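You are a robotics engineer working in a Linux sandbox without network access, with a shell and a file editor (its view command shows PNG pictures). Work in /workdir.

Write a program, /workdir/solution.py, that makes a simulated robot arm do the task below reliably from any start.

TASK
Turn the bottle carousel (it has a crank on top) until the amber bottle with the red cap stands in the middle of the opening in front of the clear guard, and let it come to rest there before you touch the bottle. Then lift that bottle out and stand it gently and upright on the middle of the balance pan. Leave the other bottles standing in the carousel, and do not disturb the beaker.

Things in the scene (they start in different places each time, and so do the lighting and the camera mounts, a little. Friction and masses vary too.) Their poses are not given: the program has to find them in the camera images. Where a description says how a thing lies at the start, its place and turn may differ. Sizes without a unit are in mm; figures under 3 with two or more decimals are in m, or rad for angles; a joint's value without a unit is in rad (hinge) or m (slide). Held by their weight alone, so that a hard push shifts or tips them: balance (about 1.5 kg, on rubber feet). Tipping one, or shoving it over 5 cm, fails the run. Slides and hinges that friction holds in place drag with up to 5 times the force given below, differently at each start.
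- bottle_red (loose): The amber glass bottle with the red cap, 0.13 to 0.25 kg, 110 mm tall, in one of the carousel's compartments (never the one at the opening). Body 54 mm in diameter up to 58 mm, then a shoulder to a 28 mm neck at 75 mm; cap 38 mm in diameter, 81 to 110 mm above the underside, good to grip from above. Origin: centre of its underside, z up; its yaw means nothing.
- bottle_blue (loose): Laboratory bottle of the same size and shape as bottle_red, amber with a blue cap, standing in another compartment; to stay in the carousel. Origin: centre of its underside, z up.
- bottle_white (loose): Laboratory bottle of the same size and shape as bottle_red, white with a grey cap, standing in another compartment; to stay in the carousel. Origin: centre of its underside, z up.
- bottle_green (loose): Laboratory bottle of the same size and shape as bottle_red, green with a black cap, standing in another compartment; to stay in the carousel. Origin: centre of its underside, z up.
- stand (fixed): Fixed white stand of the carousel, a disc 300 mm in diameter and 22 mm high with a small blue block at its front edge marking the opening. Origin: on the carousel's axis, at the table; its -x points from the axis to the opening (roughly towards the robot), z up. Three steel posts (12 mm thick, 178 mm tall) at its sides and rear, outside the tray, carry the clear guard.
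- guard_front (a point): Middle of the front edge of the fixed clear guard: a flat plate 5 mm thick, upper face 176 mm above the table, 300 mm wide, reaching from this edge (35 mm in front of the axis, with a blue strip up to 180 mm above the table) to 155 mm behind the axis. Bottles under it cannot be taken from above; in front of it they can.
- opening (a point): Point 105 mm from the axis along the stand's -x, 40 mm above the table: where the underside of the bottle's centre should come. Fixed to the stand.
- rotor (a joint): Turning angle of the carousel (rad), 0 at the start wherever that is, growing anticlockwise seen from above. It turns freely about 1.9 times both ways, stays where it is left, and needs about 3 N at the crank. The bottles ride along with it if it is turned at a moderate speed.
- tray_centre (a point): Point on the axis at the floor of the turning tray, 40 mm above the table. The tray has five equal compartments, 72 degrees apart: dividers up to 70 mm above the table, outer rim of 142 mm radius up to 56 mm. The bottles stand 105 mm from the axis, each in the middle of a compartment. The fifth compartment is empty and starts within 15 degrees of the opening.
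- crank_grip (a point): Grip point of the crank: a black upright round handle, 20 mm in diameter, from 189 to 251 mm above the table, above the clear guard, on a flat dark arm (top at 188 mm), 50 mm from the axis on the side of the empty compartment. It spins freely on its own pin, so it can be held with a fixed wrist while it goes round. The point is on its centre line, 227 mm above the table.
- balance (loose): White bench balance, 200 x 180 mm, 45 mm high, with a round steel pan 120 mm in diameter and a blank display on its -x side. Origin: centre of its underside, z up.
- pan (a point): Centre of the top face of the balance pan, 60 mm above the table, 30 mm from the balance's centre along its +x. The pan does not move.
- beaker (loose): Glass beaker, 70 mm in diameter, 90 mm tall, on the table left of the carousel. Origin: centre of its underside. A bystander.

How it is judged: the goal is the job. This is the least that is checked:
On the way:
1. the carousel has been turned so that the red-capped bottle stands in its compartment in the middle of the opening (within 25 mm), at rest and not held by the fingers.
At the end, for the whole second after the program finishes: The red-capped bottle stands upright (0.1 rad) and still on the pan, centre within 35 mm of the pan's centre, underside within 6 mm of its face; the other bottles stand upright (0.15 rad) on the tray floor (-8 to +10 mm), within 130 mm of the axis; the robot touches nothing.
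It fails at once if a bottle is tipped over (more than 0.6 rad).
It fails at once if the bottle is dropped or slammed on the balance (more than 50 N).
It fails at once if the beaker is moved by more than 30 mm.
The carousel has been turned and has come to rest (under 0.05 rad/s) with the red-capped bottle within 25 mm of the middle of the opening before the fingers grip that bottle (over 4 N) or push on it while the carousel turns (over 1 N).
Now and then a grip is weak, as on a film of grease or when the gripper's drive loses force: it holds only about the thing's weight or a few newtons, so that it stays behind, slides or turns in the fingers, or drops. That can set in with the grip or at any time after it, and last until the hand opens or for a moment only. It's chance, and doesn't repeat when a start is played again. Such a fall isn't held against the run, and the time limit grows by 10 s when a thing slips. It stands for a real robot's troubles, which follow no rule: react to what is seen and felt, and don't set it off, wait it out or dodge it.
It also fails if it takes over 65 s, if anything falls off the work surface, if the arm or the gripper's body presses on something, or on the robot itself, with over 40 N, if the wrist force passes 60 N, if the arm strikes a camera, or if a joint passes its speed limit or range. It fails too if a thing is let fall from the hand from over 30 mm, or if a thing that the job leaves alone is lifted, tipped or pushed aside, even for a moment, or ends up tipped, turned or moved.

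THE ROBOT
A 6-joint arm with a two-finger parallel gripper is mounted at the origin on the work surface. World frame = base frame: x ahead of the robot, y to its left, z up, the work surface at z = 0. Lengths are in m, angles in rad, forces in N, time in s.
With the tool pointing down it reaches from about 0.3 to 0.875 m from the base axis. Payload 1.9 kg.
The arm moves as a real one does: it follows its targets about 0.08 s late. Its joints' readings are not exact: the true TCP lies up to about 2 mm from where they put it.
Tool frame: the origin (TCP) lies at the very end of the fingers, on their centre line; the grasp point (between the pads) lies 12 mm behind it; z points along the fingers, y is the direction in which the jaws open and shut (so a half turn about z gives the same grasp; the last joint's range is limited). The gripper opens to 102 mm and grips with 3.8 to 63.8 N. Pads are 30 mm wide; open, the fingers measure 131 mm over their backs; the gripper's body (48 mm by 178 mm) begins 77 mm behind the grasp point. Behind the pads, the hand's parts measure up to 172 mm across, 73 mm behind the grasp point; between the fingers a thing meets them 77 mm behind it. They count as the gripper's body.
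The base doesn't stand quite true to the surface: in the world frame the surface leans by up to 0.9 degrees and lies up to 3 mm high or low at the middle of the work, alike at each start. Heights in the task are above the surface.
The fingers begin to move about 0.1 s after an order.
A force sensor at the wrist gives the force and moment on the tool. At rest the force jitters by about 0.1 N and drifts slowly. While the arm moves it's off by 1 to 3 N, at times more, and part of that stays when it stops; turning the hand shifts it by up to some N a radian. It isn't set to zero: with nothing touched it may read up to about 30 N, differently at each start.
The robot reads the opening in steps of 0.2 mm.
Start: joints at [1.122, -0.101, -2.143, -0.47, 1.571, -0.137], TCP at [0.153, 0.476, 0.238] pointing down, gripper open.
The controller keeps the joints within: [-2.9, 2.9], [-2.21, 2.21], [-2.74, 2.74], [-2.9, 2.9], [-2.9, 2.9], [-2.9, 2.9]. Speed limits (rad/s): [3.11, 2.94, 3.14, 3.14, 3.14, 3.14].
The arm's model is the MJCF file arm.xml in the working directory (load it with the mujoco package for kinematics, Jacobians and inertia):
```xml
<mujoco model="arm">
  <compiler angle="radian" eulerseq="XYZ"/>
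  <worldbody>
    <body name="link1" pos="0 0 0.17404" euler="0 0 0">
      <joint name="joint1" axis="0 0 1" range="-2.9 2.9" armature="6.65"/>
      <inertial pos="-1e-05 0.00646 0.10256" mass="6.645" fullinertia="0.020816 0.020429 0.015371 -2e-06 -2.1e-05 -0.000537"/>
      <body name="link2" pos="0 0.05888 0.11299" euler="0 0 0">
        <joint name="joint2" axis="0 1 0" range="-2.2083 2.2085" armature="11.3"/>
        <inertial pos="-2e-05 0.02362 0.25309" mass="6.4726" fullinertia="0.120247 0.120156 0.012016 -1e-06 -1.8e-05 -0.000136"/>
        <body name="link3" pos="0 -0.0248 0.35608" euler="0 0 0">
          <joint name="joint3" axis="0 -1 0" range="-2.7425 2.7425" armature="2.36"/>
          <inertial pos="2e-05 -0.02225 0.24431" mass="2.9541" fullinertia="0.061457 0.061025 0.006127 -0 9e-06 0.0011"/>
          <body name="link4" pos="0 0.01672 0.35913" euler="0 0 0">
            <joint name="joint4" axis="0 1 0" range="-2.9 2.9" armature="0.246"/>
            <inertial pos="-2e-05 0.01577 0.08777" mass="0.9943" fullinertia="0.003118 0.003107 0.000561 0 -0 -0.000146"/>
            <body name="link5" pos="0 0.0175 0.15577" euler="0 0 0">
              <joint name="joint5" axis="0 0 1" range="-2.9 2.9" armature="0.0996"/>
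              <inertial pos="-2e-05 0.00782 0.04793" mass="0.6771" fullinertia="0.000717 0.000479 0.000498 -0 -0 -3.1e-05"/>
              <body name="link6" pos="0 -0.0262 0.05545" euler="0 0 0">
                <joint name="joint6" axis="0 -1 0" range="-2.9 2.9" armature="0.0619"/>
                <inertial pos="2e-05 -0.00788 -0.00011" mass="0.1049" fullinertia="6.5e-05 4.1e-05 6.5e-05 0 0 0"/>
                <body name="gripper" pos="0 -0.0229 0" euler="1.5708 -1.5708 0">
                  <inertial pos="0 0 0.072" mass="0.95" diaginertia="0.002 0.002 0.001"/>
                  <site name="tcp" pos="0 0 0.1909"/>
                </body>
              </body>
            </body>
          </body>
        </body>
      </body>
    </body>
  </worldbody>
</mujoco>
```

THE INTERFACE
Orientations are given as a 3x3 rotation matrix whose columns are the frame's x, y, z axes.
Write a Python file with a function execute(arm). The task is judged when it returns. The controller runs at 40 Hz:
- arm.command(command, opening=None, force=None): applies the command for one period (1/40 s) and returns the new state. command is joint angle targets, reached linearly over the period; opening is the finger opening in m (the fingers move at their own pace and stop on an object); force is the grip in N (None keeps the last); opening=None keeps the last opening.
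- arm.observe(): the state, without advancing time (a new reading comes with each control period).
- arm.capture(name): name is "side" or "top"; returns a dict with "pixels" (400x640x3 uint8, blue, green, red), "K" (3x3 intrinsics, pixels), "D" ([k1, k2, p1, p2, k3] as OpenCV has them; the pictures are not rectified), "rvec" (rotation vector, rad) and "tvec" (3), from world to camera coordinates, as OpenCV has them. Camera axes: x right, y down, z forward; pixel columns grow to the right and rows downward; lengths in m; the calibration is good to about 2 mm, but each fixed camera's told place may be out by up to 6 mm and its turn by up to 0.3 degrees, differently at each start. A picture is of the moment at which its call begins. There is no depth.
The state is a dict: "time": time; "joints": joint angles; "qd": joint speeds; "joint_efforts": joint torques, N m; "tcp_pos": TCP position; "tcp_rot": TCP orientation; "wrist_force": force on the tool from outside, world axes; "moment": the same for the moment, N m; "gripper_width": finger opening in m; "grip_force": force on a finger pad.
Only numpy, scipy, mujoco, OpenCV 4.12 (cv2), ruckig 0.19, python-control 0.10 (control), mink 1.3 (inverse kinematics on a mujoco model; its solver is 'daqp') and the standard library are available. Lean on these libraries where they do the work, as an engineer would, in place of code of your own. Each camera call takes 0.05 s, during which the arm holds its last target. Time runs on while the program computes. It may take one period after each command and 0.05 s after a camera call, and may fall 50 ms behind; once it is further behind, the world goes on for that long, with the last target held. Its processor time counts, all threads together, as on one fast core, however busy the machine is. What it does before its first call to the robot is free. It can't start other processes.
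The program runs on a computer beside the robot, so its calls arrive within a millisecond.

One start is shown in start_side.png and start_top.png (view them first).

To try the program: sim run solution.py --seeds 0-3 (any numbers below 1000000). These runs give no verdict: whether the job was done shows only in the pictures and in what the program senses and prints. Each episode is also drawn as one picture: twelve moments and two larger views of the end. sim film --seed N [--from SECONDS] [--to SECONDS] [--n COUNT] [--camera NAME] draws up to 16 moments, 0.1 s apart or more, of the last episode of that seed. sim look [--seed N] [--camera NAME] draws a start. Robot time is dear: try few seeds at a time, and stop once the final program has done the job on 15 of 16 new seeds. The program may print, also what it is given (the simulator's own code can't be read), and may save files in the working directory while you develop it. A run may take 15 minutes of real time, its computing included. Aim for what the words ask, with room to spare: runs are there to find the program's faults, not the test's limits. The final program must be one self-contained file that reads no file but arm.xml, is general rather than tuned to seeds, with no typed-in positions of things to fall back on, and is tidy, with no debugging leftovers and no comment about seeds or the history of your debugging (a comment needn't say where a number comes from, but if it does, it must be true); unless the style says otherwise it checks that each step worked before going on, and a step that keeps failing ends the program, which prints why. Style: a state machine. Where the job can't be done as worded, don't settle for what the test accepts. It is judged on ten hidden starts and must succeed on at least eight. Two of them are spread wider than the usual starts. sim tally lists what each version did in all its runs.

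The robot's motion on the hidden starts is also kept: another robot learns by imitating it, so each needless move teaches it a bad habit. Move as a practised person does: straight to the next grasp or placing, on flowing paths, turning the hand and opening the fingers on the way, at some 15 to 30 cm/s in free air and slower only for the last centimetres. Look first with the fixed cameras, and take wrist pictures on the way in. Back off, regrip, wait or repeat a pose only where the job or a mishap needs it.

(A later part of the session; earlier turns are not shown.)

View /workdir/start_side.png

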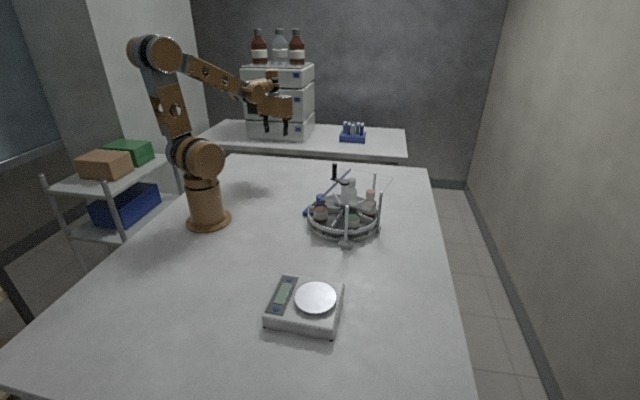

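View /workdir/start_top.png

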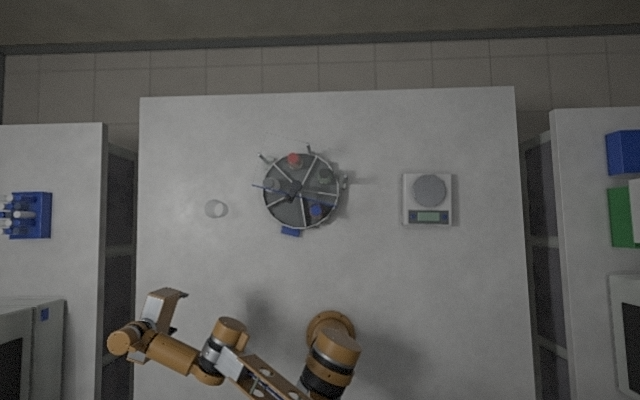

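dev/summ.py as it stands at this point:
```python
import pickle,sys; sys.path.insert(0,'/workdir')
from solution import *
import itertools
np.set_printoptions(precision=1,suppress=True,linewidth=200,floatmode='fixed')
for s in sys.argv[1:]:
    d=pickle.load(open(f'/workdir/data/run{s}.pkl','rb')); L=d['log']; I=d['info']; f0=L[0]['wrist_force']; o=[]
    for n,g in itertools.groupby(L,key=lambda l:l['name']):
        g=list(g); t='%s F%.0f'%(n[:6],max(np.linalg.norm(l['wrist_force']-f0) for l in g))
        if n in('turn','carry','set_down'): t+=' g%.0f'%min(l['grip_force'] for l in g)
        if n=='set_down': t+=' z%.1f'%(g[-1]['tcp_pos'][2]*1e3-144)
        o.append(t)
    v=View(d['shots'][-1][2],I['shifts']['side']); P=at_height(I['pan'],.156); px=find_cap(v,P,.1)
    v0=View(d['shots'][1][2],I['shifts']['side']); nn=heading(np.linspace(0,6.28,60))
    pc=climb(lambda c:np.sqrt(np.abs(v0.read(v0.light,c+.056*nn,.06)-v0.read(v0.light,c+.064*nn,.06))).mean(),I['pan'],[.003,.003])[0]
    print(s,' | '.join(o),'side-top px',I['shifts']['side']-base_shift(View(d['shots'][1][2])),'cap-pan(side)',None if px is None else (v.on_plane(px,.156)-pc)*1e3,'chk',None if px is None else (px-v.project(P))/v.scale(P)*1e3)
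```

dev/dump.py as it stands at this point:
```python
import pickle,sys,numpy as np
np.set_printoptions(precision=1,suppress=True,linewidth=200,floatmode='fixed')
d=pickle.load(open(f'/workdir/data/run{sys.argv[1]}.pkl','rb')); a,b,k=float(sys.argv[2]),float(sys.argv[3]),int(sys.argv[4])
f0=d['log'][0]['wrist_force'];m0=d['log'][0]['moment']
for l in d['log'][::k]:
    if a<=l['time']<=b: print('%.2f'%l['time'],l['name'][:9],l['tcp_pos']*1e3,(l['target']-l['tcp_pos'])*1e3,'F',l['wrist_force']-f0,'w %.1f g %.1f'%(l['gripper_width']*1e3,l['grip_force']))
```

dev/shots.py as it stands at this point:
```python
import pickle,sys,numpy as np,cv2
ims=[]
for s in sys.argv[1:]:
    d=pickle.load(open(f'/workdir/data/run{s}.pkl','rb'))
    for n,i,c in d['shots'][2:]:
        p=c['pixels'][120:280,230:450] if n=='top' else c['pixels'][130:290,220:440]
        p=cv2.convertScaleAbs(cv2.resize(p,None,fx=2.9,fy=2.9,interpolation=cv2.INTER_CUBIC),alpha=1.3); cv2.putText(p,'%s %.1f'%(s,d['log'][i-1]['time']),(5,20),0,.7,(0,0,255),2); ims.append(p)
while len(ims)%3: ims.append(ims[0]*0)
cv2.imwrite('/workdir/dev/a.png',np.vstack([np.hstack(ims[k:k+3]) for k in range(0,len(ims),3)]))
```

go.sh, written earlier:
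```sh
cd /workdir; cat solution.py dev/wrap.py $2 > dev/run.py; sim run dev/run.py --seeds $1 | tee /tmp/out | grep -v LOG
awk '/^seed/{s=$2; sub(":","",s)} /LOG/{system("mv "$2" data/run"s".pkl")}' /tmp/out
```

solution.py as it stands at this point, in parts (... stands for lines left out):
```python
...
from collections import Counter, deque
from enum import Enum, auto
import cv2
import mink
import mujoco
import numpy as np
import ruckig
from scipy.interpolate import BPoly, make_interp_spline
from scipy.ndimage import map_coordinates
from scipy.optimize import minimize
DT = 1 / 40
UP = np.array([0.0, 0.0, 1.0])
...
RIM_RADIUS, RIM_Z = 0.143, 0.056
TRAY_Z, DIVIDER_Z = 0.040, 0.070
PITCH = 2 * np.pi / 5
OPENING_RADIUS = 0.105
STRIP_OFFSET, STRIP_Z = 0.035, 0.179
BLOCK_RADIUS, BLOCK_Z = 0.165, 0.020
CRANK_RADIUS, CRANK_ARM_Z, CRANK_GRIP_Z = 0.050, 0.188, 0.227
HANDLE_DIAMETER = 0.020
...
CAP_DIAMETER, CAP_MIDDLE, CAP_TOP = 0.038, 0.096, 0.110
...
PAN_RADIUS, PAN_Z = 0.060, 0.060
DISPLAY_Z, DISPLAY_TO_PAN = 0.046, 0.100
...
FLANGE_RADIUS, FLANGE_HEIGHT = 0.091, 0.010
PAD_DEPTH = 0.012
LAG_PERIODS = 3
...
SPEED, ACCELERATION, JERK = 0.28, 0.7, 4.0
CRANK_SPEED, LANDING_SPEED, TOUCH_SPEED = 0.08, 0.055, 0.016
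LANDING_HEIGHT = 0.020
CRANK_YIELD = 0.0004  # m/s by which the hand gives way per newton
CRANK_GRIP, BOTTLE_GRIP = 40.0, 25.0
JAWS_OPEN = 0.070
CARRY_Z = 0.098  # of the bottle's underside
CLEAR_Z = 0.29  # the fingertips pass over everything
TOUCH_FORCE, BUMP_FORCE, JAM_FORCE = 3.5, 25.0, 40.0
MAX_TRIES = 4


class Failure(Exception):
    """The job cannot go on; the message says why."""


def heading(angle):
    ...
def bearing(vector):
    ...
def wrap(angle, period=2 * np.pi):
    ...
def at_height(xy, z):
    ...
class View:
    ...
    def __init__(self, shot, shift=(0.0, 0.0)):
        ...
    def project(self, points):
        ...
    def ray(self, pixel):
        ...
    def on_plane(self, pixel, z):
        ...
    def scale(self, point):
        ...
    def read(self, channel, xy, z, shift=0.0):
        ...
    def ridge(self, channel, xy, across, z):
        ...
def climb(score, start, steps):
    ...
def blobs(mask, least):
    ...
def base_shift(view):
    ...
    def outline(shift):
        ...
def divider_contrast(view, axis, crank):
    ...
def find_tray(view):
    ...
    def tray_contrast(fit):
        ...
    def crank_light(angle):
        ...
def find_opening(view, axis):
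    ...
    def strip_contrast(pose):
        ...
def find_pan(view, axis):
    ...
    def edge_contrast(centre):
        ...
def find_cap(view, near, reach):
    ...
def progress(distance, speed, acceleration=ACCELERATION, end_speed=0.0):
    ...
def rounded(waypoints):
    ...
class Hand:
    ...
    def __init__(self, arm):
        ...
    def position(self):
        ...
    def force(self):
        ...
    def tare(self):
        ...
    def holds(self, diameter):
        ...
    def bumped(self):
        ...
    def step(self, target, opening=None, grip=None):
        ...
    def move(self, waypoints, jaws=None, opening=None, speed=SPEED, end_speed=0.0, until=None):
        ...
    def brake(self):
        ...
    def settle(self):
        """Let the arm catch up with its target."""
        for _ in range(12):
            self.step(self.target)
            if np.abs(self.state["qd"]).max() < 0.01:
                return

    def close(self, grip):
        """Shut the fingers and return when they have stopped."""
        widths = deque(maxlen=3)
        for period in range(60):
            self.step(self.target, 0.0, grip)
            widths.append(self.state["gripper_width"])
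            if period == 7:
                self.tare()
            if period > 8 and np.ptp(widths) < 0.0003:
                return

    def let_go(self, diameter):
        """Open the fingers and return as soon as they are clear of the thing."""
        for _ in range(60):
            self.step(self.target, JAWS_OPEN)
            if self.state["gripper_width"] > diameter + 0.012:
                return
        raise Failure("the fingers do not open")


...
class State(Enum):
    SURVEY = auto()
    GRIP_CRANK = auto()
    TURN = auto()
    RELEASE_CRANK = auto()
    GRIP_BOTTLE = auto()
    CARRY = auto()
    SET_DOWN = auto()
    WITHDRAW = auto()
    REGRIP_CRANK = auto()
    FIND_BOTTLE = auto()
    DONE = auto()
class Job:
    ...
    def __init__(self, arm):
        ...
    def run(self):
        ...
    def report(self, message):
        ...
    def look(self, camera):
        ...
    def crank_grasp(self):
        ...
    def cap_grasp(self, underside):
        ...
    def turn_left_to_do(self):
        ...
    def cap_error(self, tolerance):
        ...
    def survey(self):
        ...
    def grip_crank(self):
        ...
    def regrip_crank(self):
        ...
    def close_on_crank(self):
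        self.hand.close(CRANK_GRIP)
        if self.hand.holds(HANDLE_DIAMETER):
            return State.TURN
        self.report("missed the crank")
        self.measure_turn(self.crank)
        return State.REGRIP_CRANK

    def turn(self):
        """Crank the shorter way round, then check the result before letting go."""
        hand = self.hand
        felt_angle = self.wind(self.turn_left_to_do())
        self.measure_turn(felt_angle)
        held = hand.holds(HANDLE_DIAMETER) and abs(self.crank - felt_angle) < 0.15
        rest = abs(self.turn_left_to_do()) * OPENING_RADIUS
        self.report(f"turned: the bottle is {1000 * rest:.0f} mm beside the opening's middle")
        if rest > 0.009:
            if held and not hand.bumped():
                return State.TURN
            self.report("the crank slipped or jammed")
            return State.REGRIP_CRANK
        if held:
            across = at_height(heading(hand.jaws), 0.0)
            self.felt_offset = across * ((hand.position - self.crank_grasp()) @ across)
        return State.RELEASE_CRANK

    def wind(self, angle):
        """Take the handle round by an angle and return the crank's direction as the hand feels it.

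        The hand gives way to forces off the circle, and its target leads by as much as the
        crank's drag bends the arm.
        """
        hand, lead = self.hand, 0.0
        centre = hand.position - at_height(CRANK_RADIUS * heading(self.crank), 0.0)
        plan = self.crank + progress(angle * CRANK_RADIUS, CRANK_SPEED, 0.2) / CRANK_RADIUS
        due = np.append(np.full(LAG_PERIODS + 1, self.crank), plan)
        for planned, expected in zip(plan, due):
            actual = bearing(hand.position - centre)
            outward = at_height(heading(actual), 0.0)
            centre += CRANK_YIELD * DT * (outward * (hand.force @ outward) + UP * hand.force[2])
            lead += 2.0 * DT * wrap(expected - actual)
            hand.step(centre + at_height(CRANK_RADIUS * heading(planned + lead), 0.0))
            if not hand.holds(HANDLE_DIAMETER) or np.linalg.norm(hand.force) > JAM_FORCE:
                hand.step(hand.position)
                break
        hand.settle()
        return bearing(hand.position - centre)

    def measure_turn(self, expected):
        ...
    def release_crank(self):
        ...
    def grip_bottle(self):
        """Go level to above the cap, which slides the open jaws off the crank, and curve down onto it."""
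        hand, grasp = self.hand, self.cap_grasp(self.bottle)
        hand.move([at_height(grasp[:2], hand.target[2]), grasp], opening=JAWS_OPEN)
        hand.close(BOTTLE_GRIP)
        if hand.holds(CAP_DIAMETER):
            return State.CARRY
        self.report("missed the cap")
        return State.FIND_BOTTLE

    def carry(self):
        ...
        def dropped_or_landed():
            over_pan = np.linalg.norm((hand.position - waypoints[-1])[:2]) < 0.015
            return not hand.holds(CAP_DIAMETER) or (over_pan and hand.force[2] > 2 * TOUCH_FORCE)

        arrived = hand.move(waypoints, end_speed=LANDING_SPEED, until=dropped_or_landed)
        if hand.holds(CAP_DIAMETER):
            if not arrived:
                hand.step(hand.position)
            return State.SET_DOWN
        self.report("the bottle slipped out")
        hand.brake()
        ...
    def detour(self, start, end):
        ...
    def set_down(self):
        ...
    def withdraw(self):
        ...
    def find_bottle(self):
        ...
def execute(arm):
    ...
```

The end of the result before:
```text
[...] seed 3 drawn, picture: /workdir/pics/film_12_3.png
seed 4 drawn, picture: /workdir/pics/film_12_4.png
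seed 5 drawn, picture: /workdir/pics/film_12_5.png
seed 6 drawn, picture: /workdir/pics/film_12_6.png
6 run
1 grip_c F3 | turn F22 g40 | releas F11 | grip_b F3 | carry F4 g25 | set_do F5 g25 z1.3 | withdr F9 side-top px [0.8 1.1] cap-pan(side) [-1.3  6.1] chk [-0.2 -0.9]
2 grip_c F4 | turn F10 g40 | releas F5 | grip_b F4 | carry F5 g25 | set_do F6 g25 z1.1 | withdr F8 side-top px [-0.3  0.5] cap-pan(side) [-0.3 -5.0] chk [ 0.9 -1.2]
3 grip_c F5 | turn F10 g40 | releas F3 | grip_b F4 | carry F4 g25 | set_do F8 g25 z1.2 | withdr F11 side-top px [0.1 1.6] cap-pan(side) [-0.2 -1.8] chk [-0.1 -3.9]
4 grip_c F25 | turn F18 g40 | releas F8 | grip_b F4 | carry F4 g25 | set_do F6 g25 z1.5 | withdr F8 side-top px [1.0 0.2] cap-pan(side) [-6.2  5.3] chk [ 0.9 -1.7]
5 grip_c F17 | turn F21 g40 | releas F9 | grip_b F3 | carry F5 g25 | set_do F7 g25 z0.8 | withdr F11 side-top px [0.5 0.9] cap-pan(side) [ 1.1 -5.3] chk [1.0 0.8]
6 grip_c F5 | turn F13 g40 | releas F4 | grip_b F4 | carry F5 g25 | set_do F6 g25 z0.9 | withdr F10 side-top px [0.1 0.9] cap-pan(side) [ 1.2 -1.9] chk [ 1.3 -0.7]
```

```bash
cd /workdir; python - <<'E'
s=open('solution.py').read()
def rep(a,b,new):
    global s
    i=s.index(a); j=s.index(b,i); s=s[:i]+new+s[j:]
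rep("    def close(self","    def let_go",'''    def grip(self, diameter, force):
        """Shut the fingers, slowly for the last millimetres. True if they stop on a thing of this size."""
        widths = deque(maxlen=3)
        for period in range(60):
            opening = diameter + 0.014 - 0.0015 * period
            self.step(self.target, opening if opening > diameter - 0.003 else 0.0, force)
            widths.append(self.state["gripper_width"])
            if period == 7:
                self.tare()
            if period > 14 and np.ptp(widths) < 0.0003:
                break
        return self.holds(diameter)

''')
s=s.replace("""        self.hand.close(CRANK_GRIP)
        if self.hand.holds(HANDLE_DIAMETER):""","        if self.hand.grip(HANDLE_DIAMETER, CRANK_GRIP):")
s=s.replace("""        hand.close(BOTTLE_GRIP)
        if hand.holds(CAP_DIAMETER):""","        if hand.grip(CAP_DIAMETER, BOTTLE_GRIP):")
open('solution.py','w').write(s)
E
mk(){ cat > dev/f$1.py <<E

_c=Rec.command
def _cmd(s,q,o=None,f=None):
    nt=sum(l['name']=='turn' for l in s.log); nc=sum(l['name']=='carry' for l in s.log); last=s.log[-1]['name'] if s.log else ''
$2
    return _c(s,q,o,f)
Rec.command=_cmd
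E
}
mk A "    if last=='turn' and nt==25: f=3.8
    if last=='carry' and nc==1: o=.041
    if last=='carry' and nc==16: o=0."
mk B "    if last=='turn' and nt==1: f=3.8
    if last=='carry' and nc==40: o=.05"
bash dev/go.sh 1 dev/fA.py; bash dev/go.sh 4 dev/fB.py; python dev/summ.py 1 4;  python dev/dump.py 1 2.8 14 5; python dev/shots.py 1 4
```

View /workdir/dev/a.png

```text
seed 1: ran (7.22 s, 0.07 s of it while the program computed)
  peaks (forces smoothed over 0.04 s; joint_speed as a share of its limit): {'wrist_N': 21.01, 'joint_speed': 0.25}
  printed:
      4.1 s: turned: the bottle is 201 mm beside the opening's middle
      4.7 s: turned: the bottle is 201 mm beside the opening's middle
      5.3 s: turned: the bottle is 201 mm beside the opening's middle
      5.9 s: turned: the bottle is 201 mm beside the opening's middle
    Stopped no headway after 4 tries of TURN
    felt [0. 0. 0.]
seed 1 drawn, picture: /workdir/pics/film_13_1.png
1 run
seed 4: ran (7.03 s, 0.06 s of it while the program computed)
  peaks (forces smoothed over 0.04 s; joint_speed as a share of its limit): {'wrist_N': 10.23, 'joint_speed': 0.22}
  printed:
      4.0 s: turned: the bottle is 146 mm beside the opening's middle
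      4.5 s: turned: the bottle is 147 mm beside the opening's middle
      5.1 s: turned: the bottle is 147 mm beside the opening's middle
      5.7 s: turned: the bottle is 147 mm beside the opening's middle
    Stopped no headway after 4 tries of TURN
    felt [0. 0. 0.]
seed 4 drawn, picture: /workdir/pics/film_14_4.png
1 run
1 grip_c F7 | turn F22 g4 side-top px [0.0 0.0] cap-pan(side) None chk None
4 grip_c F12 | turn F10 g3 side-top px [0.0 0.0] cap-pan(side) None chk None
2.82 grip_cran [556.9 131.1 215.3] [ 0.2  0.9 -0.3] F [-0.6  0.1  0.3] w 70.0 g 0.0
2.94 grip_cran [556.8 131.6 215.7] [ 0.3  0.5 -0.7] F [-0.7  0.1 -0.0] w 51.4 g 0.0
3.07 grip_cran [557.0 131.8 216.0] [ 0.1  0.2 -1.0] F [-0.6  0.1  0.1] w 26.0 g 0.0
3.19 grip_cran [557.1 132.2 216.0] [-0.1 -0.1 -1.0] F [-4.0 -0.2  3.5] w 19.4 g 40.0
3.32 turn [557.0 132.2 216.0] [-0.2  0.5  0.1] F [-2.0 -0.5  1.5] w 19.4 g 40.0
3.44 turn [556.9 132.3 216.0] [-0.6  3.7  0.1] F [ 3.9 -7.7 -2.0] w 19.4 g 40.0
3.57 turn [556.6 134.3 216.0] [-0.7  8.8 -0.0] F [ -0.5 -17.1  -0.2] w 19.4 g 40.0
3.69 turn [556.0 142.6 215.9] [ 0.5 10.5  0.2] F [-12.8 -16.4   7.1] w 19.4 g 40.0
3.82 turn [557.0 154.3 216.0] [2.3 8.8 0.4] F [ -5.5 -11.4   1.4] w 19.4 g 40.0
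3.94 turn [561.0 165.0 216.1] [-1.0 -1.9 -0.0] F [ 0.6 -7.5 -4.1] w 28.3 g 3.8
4.07 turn [561.0 163.4 216.0] [-1.0 -0.2  0.1] F [ 1.9 -7.1 -1.7] w 25.0 g 3.9
4.24 turn [560.3 162.1 216.0] [ 0.1  0.1 -0.0] F [ 1.7 -6.7 -2.5] w 22.9 g 3.8
4.37 turn [560.7 161.6 216.0] [ 0.7  2.6 -0.1] F [ 1.6 -7.3 -0.1] w 21.9 g 3.8
4.49 turn [562.6 163.9 216.0] [ 1.5  5.4 -0.2] F [ 1.3 -7.3 -1.1] w 25.2 g 3.8
4.62 turn [563.5 164.0 216.0] [-0.9 -0.1  0.0] F [ 2.0 -7.4 -0.6] w 25.0 g 3.8
4.79 turn [563.0 162.9 216.0] [ 0.1 -0.0 -0.0] F [ 1.6 -7.1 -1.3] w 23.1 g 3.8
4.92 turn [563.3 162.3 216.0] [ 0.6  2.0 -0.0] F [ 1.4 -7.4 -0.4] w 21.7 g 3.8
5.04 turn [564.8 163.8 216.0] [ 1.3  5.0 -0.1] F [ 1.0 -7.5 -1.3] w 23.9 g 3.8
5.17 turn [566.3 165.4 216.0] [-1.1 -0.8  0.1] F [ 1.7 -7.1  3.1] w 26.2 g 3.8
5.29 turn [565.7 163.6 216.1] [-0.5  1.0 -0.0] F [ 1.6 -7.2 -1.4] w 22.9 g 3.8
5.47 turn [565.9 163.0 216.0] [ 0.4  1.4 -0.0] F [ 1.5 -7.4 -0.2] w 21.7 g 3.8
5.59 turn [567.1 163.8 216.1] [ 1.2  4.5 -0.1] F [ 1.5 -7.3 -1.5] w 22.9 g 3.8
5.72 turn [569.1 166.6 215.9] [-1.1 -1.4  0.1] F [ 1.3 -7.0  5.6] w 27.2 g 3.8
5.84 turn [568.5 164.3 216.1] [-0.5  1.0 -0.0] F [ 1.8 -7.6 -1.4] w 22.9 g 3.8
```

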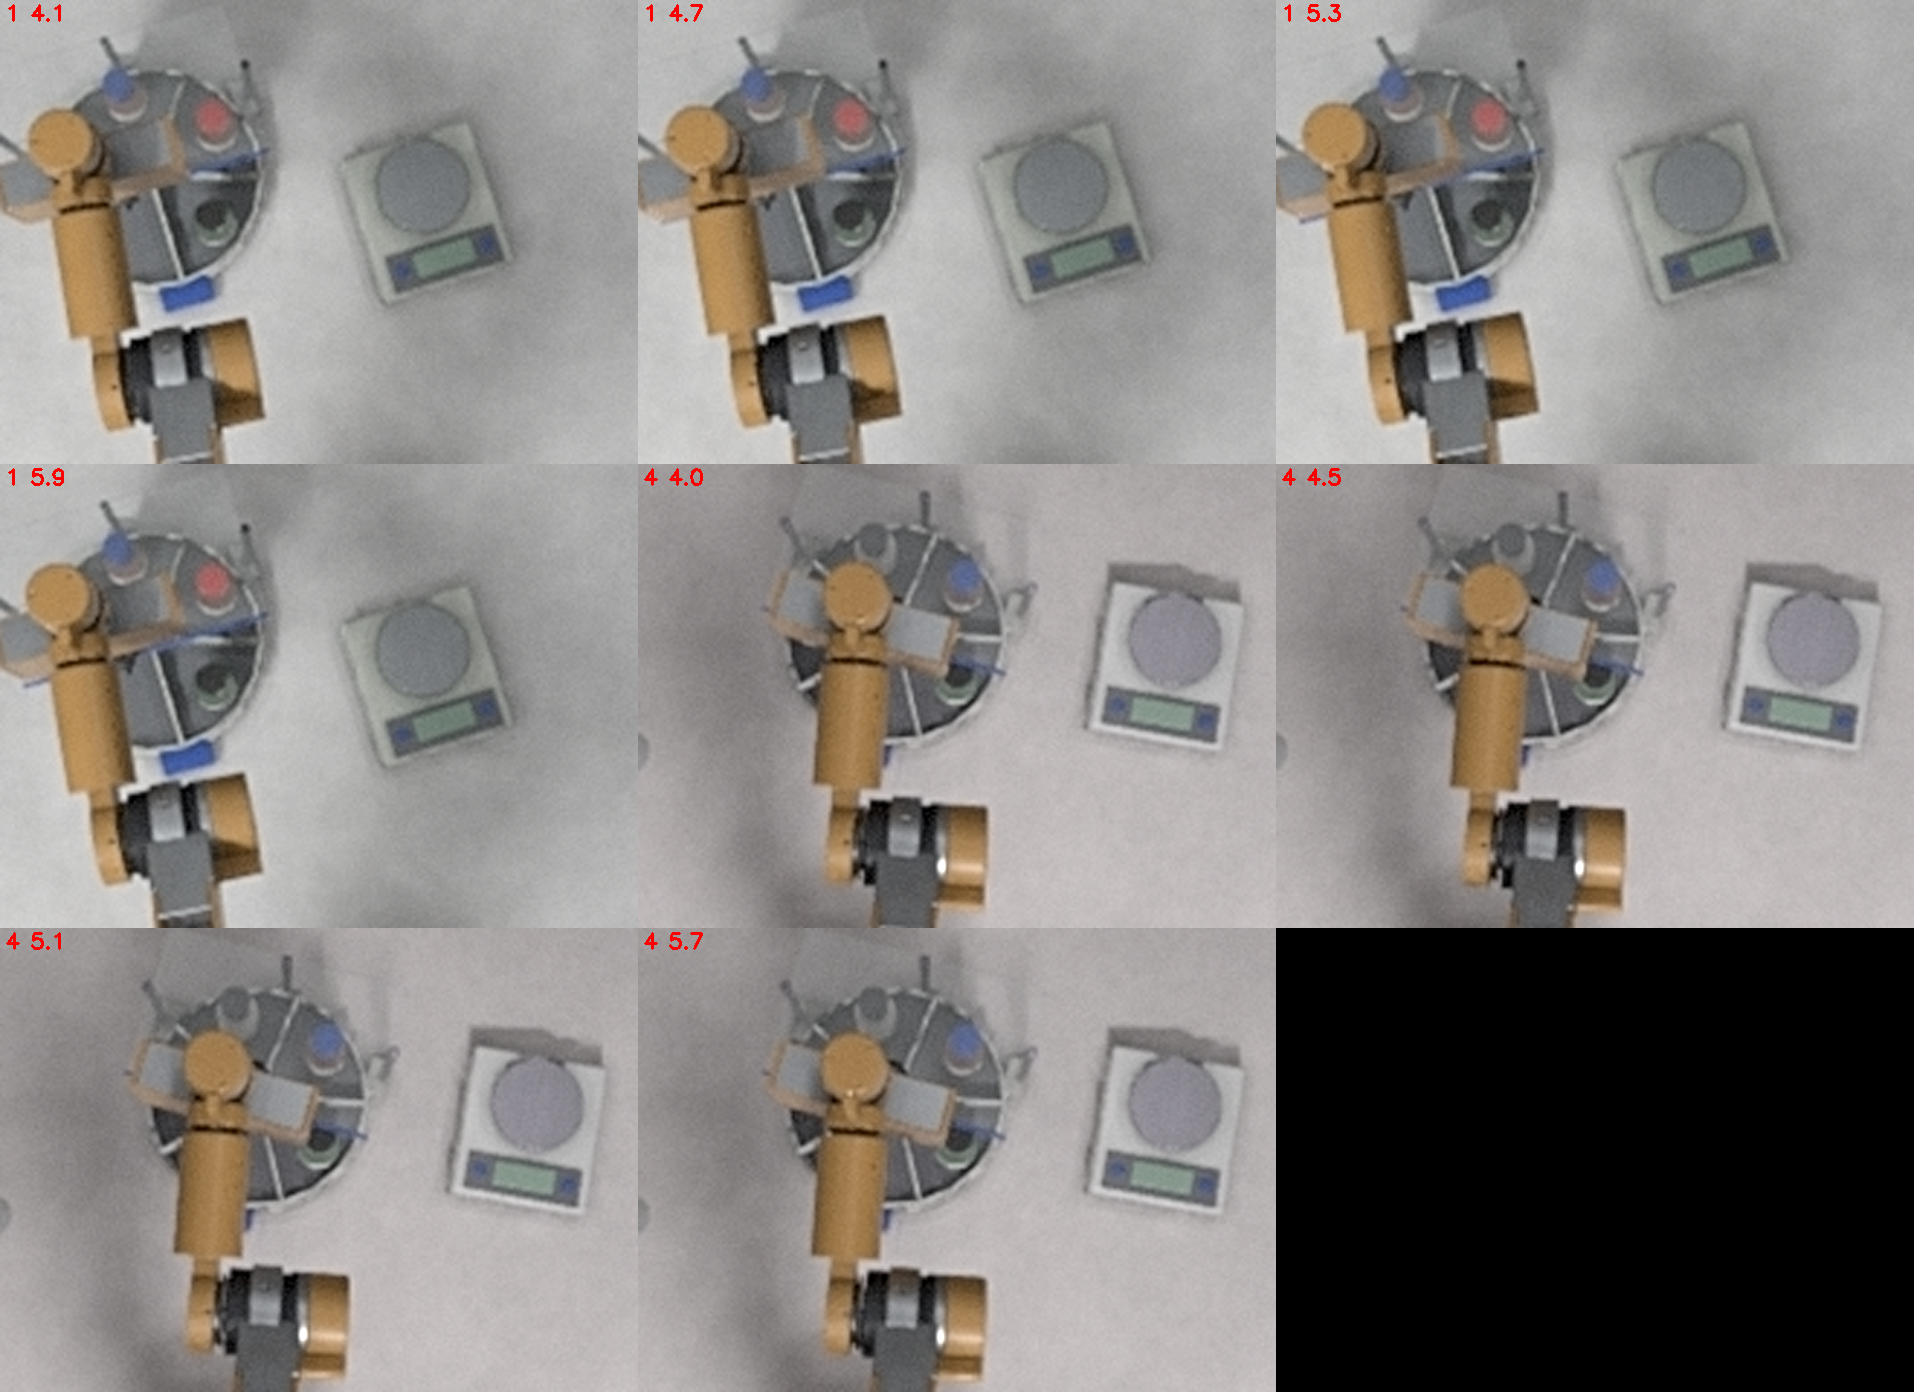

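```bash
cd /workdir; python - <<'E'
s=open('solution.py').read()
def sub(a,b):
    global s
    assert a in s,a
    s=s.replace(a,b)
sub("felt_angle = self.wind(","finished, felt_angle = self.wind(")
sub("held = hand.holds(HANDLE_DIAMETER) and abs(","held = finished and abs(")
sub("Take the handle round by an angle and return the crank's direction as the hand feels it.","Take the handle round by an angle; return whether it got there, and the direction it feels.")
sub("hand, lead = self.hand, 0.0","hand, lead, finished = self.hand, 0.0, True")
sub("""                hand.step(hand.position)
                break
        hand.settle()
        return bearing""","""                hand.step(hand.position)
                finished = False
                break
        hand.settle()
        return finished, bearing""")
sub("MAX_TRIES = 4","MAX_TRIES = 5")
open('solution.py','w').write(s)
E
bash dev/go.sh 1 dev/fA.py; bash dev/go.sh 4 dev/fB.py; python dev/summ.py 1 4; python dev/shots.py 1 4
```

View /workdir/dev/a.png

```text
seed 1: ran (19.52 s)
  peaks (forces smoothed over 0.04 s; joint_speed as a share of its limit): {'wrist_N': 25.11, 'joint_speed': 0.29}
  printed:
      4.1 s: turned: the bottle is 201 mm beside the opening's middle
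      4.1 s: the crank slipped or jammed
      6.8 s: turned: the bottle is 6 mm beside the opening's middle
      9.4 s: the bottle slipped out
     18.2 s: the bottle stands on the pan
    felt [-0.   0.1 -0. ]
seed 1 drawn, picture: /workdir/pics/film_15_1.png
1 run
seed 4: ran (12.98 s, 0.08 s of it while the program computed)
  peaks (forces smoothed over 0.04 s; joint_speed as a share of its limit): {'wrist_N': 16.45, 'joint_speed': 0.26}
  printed:
      4.0 s: turned: the bottle is 146 mm beside the opening's middle
      4.0 s: the crank slipped or jammed
      6.3 s: turned: the bottle is 4 mm beside the opening's middle
      9.4 s: the bottle slipped out
    Stopped the bottle has fallen over
    felt [ 0.9  3.5 -0. ]
seed 4 drawn, picture: /workdir/pics/film_16_4.png
1 run
1 grip_c F7 | turn F22 g4 | regrip F8 | turn F30 g40 | releas F11 | grip_b F4 | carry F6 g0 | find_b F4 | grip_b F3 | carry F5 g25 | set_do F6 g25 z1.3 | withdr F9 side-top px [0.7 1.0] cap-pan(side) [-3.9  5.3] chk [-2.6 -0.4]
4 grip_c F12 | turn F9 g4 | regrip F13 | turn F19 g40 | releas F8 | grip_b F4 | carry F5 g0 | find_b F3 side-top px [1.0 0.1] cap-pan(side) None chk None
```

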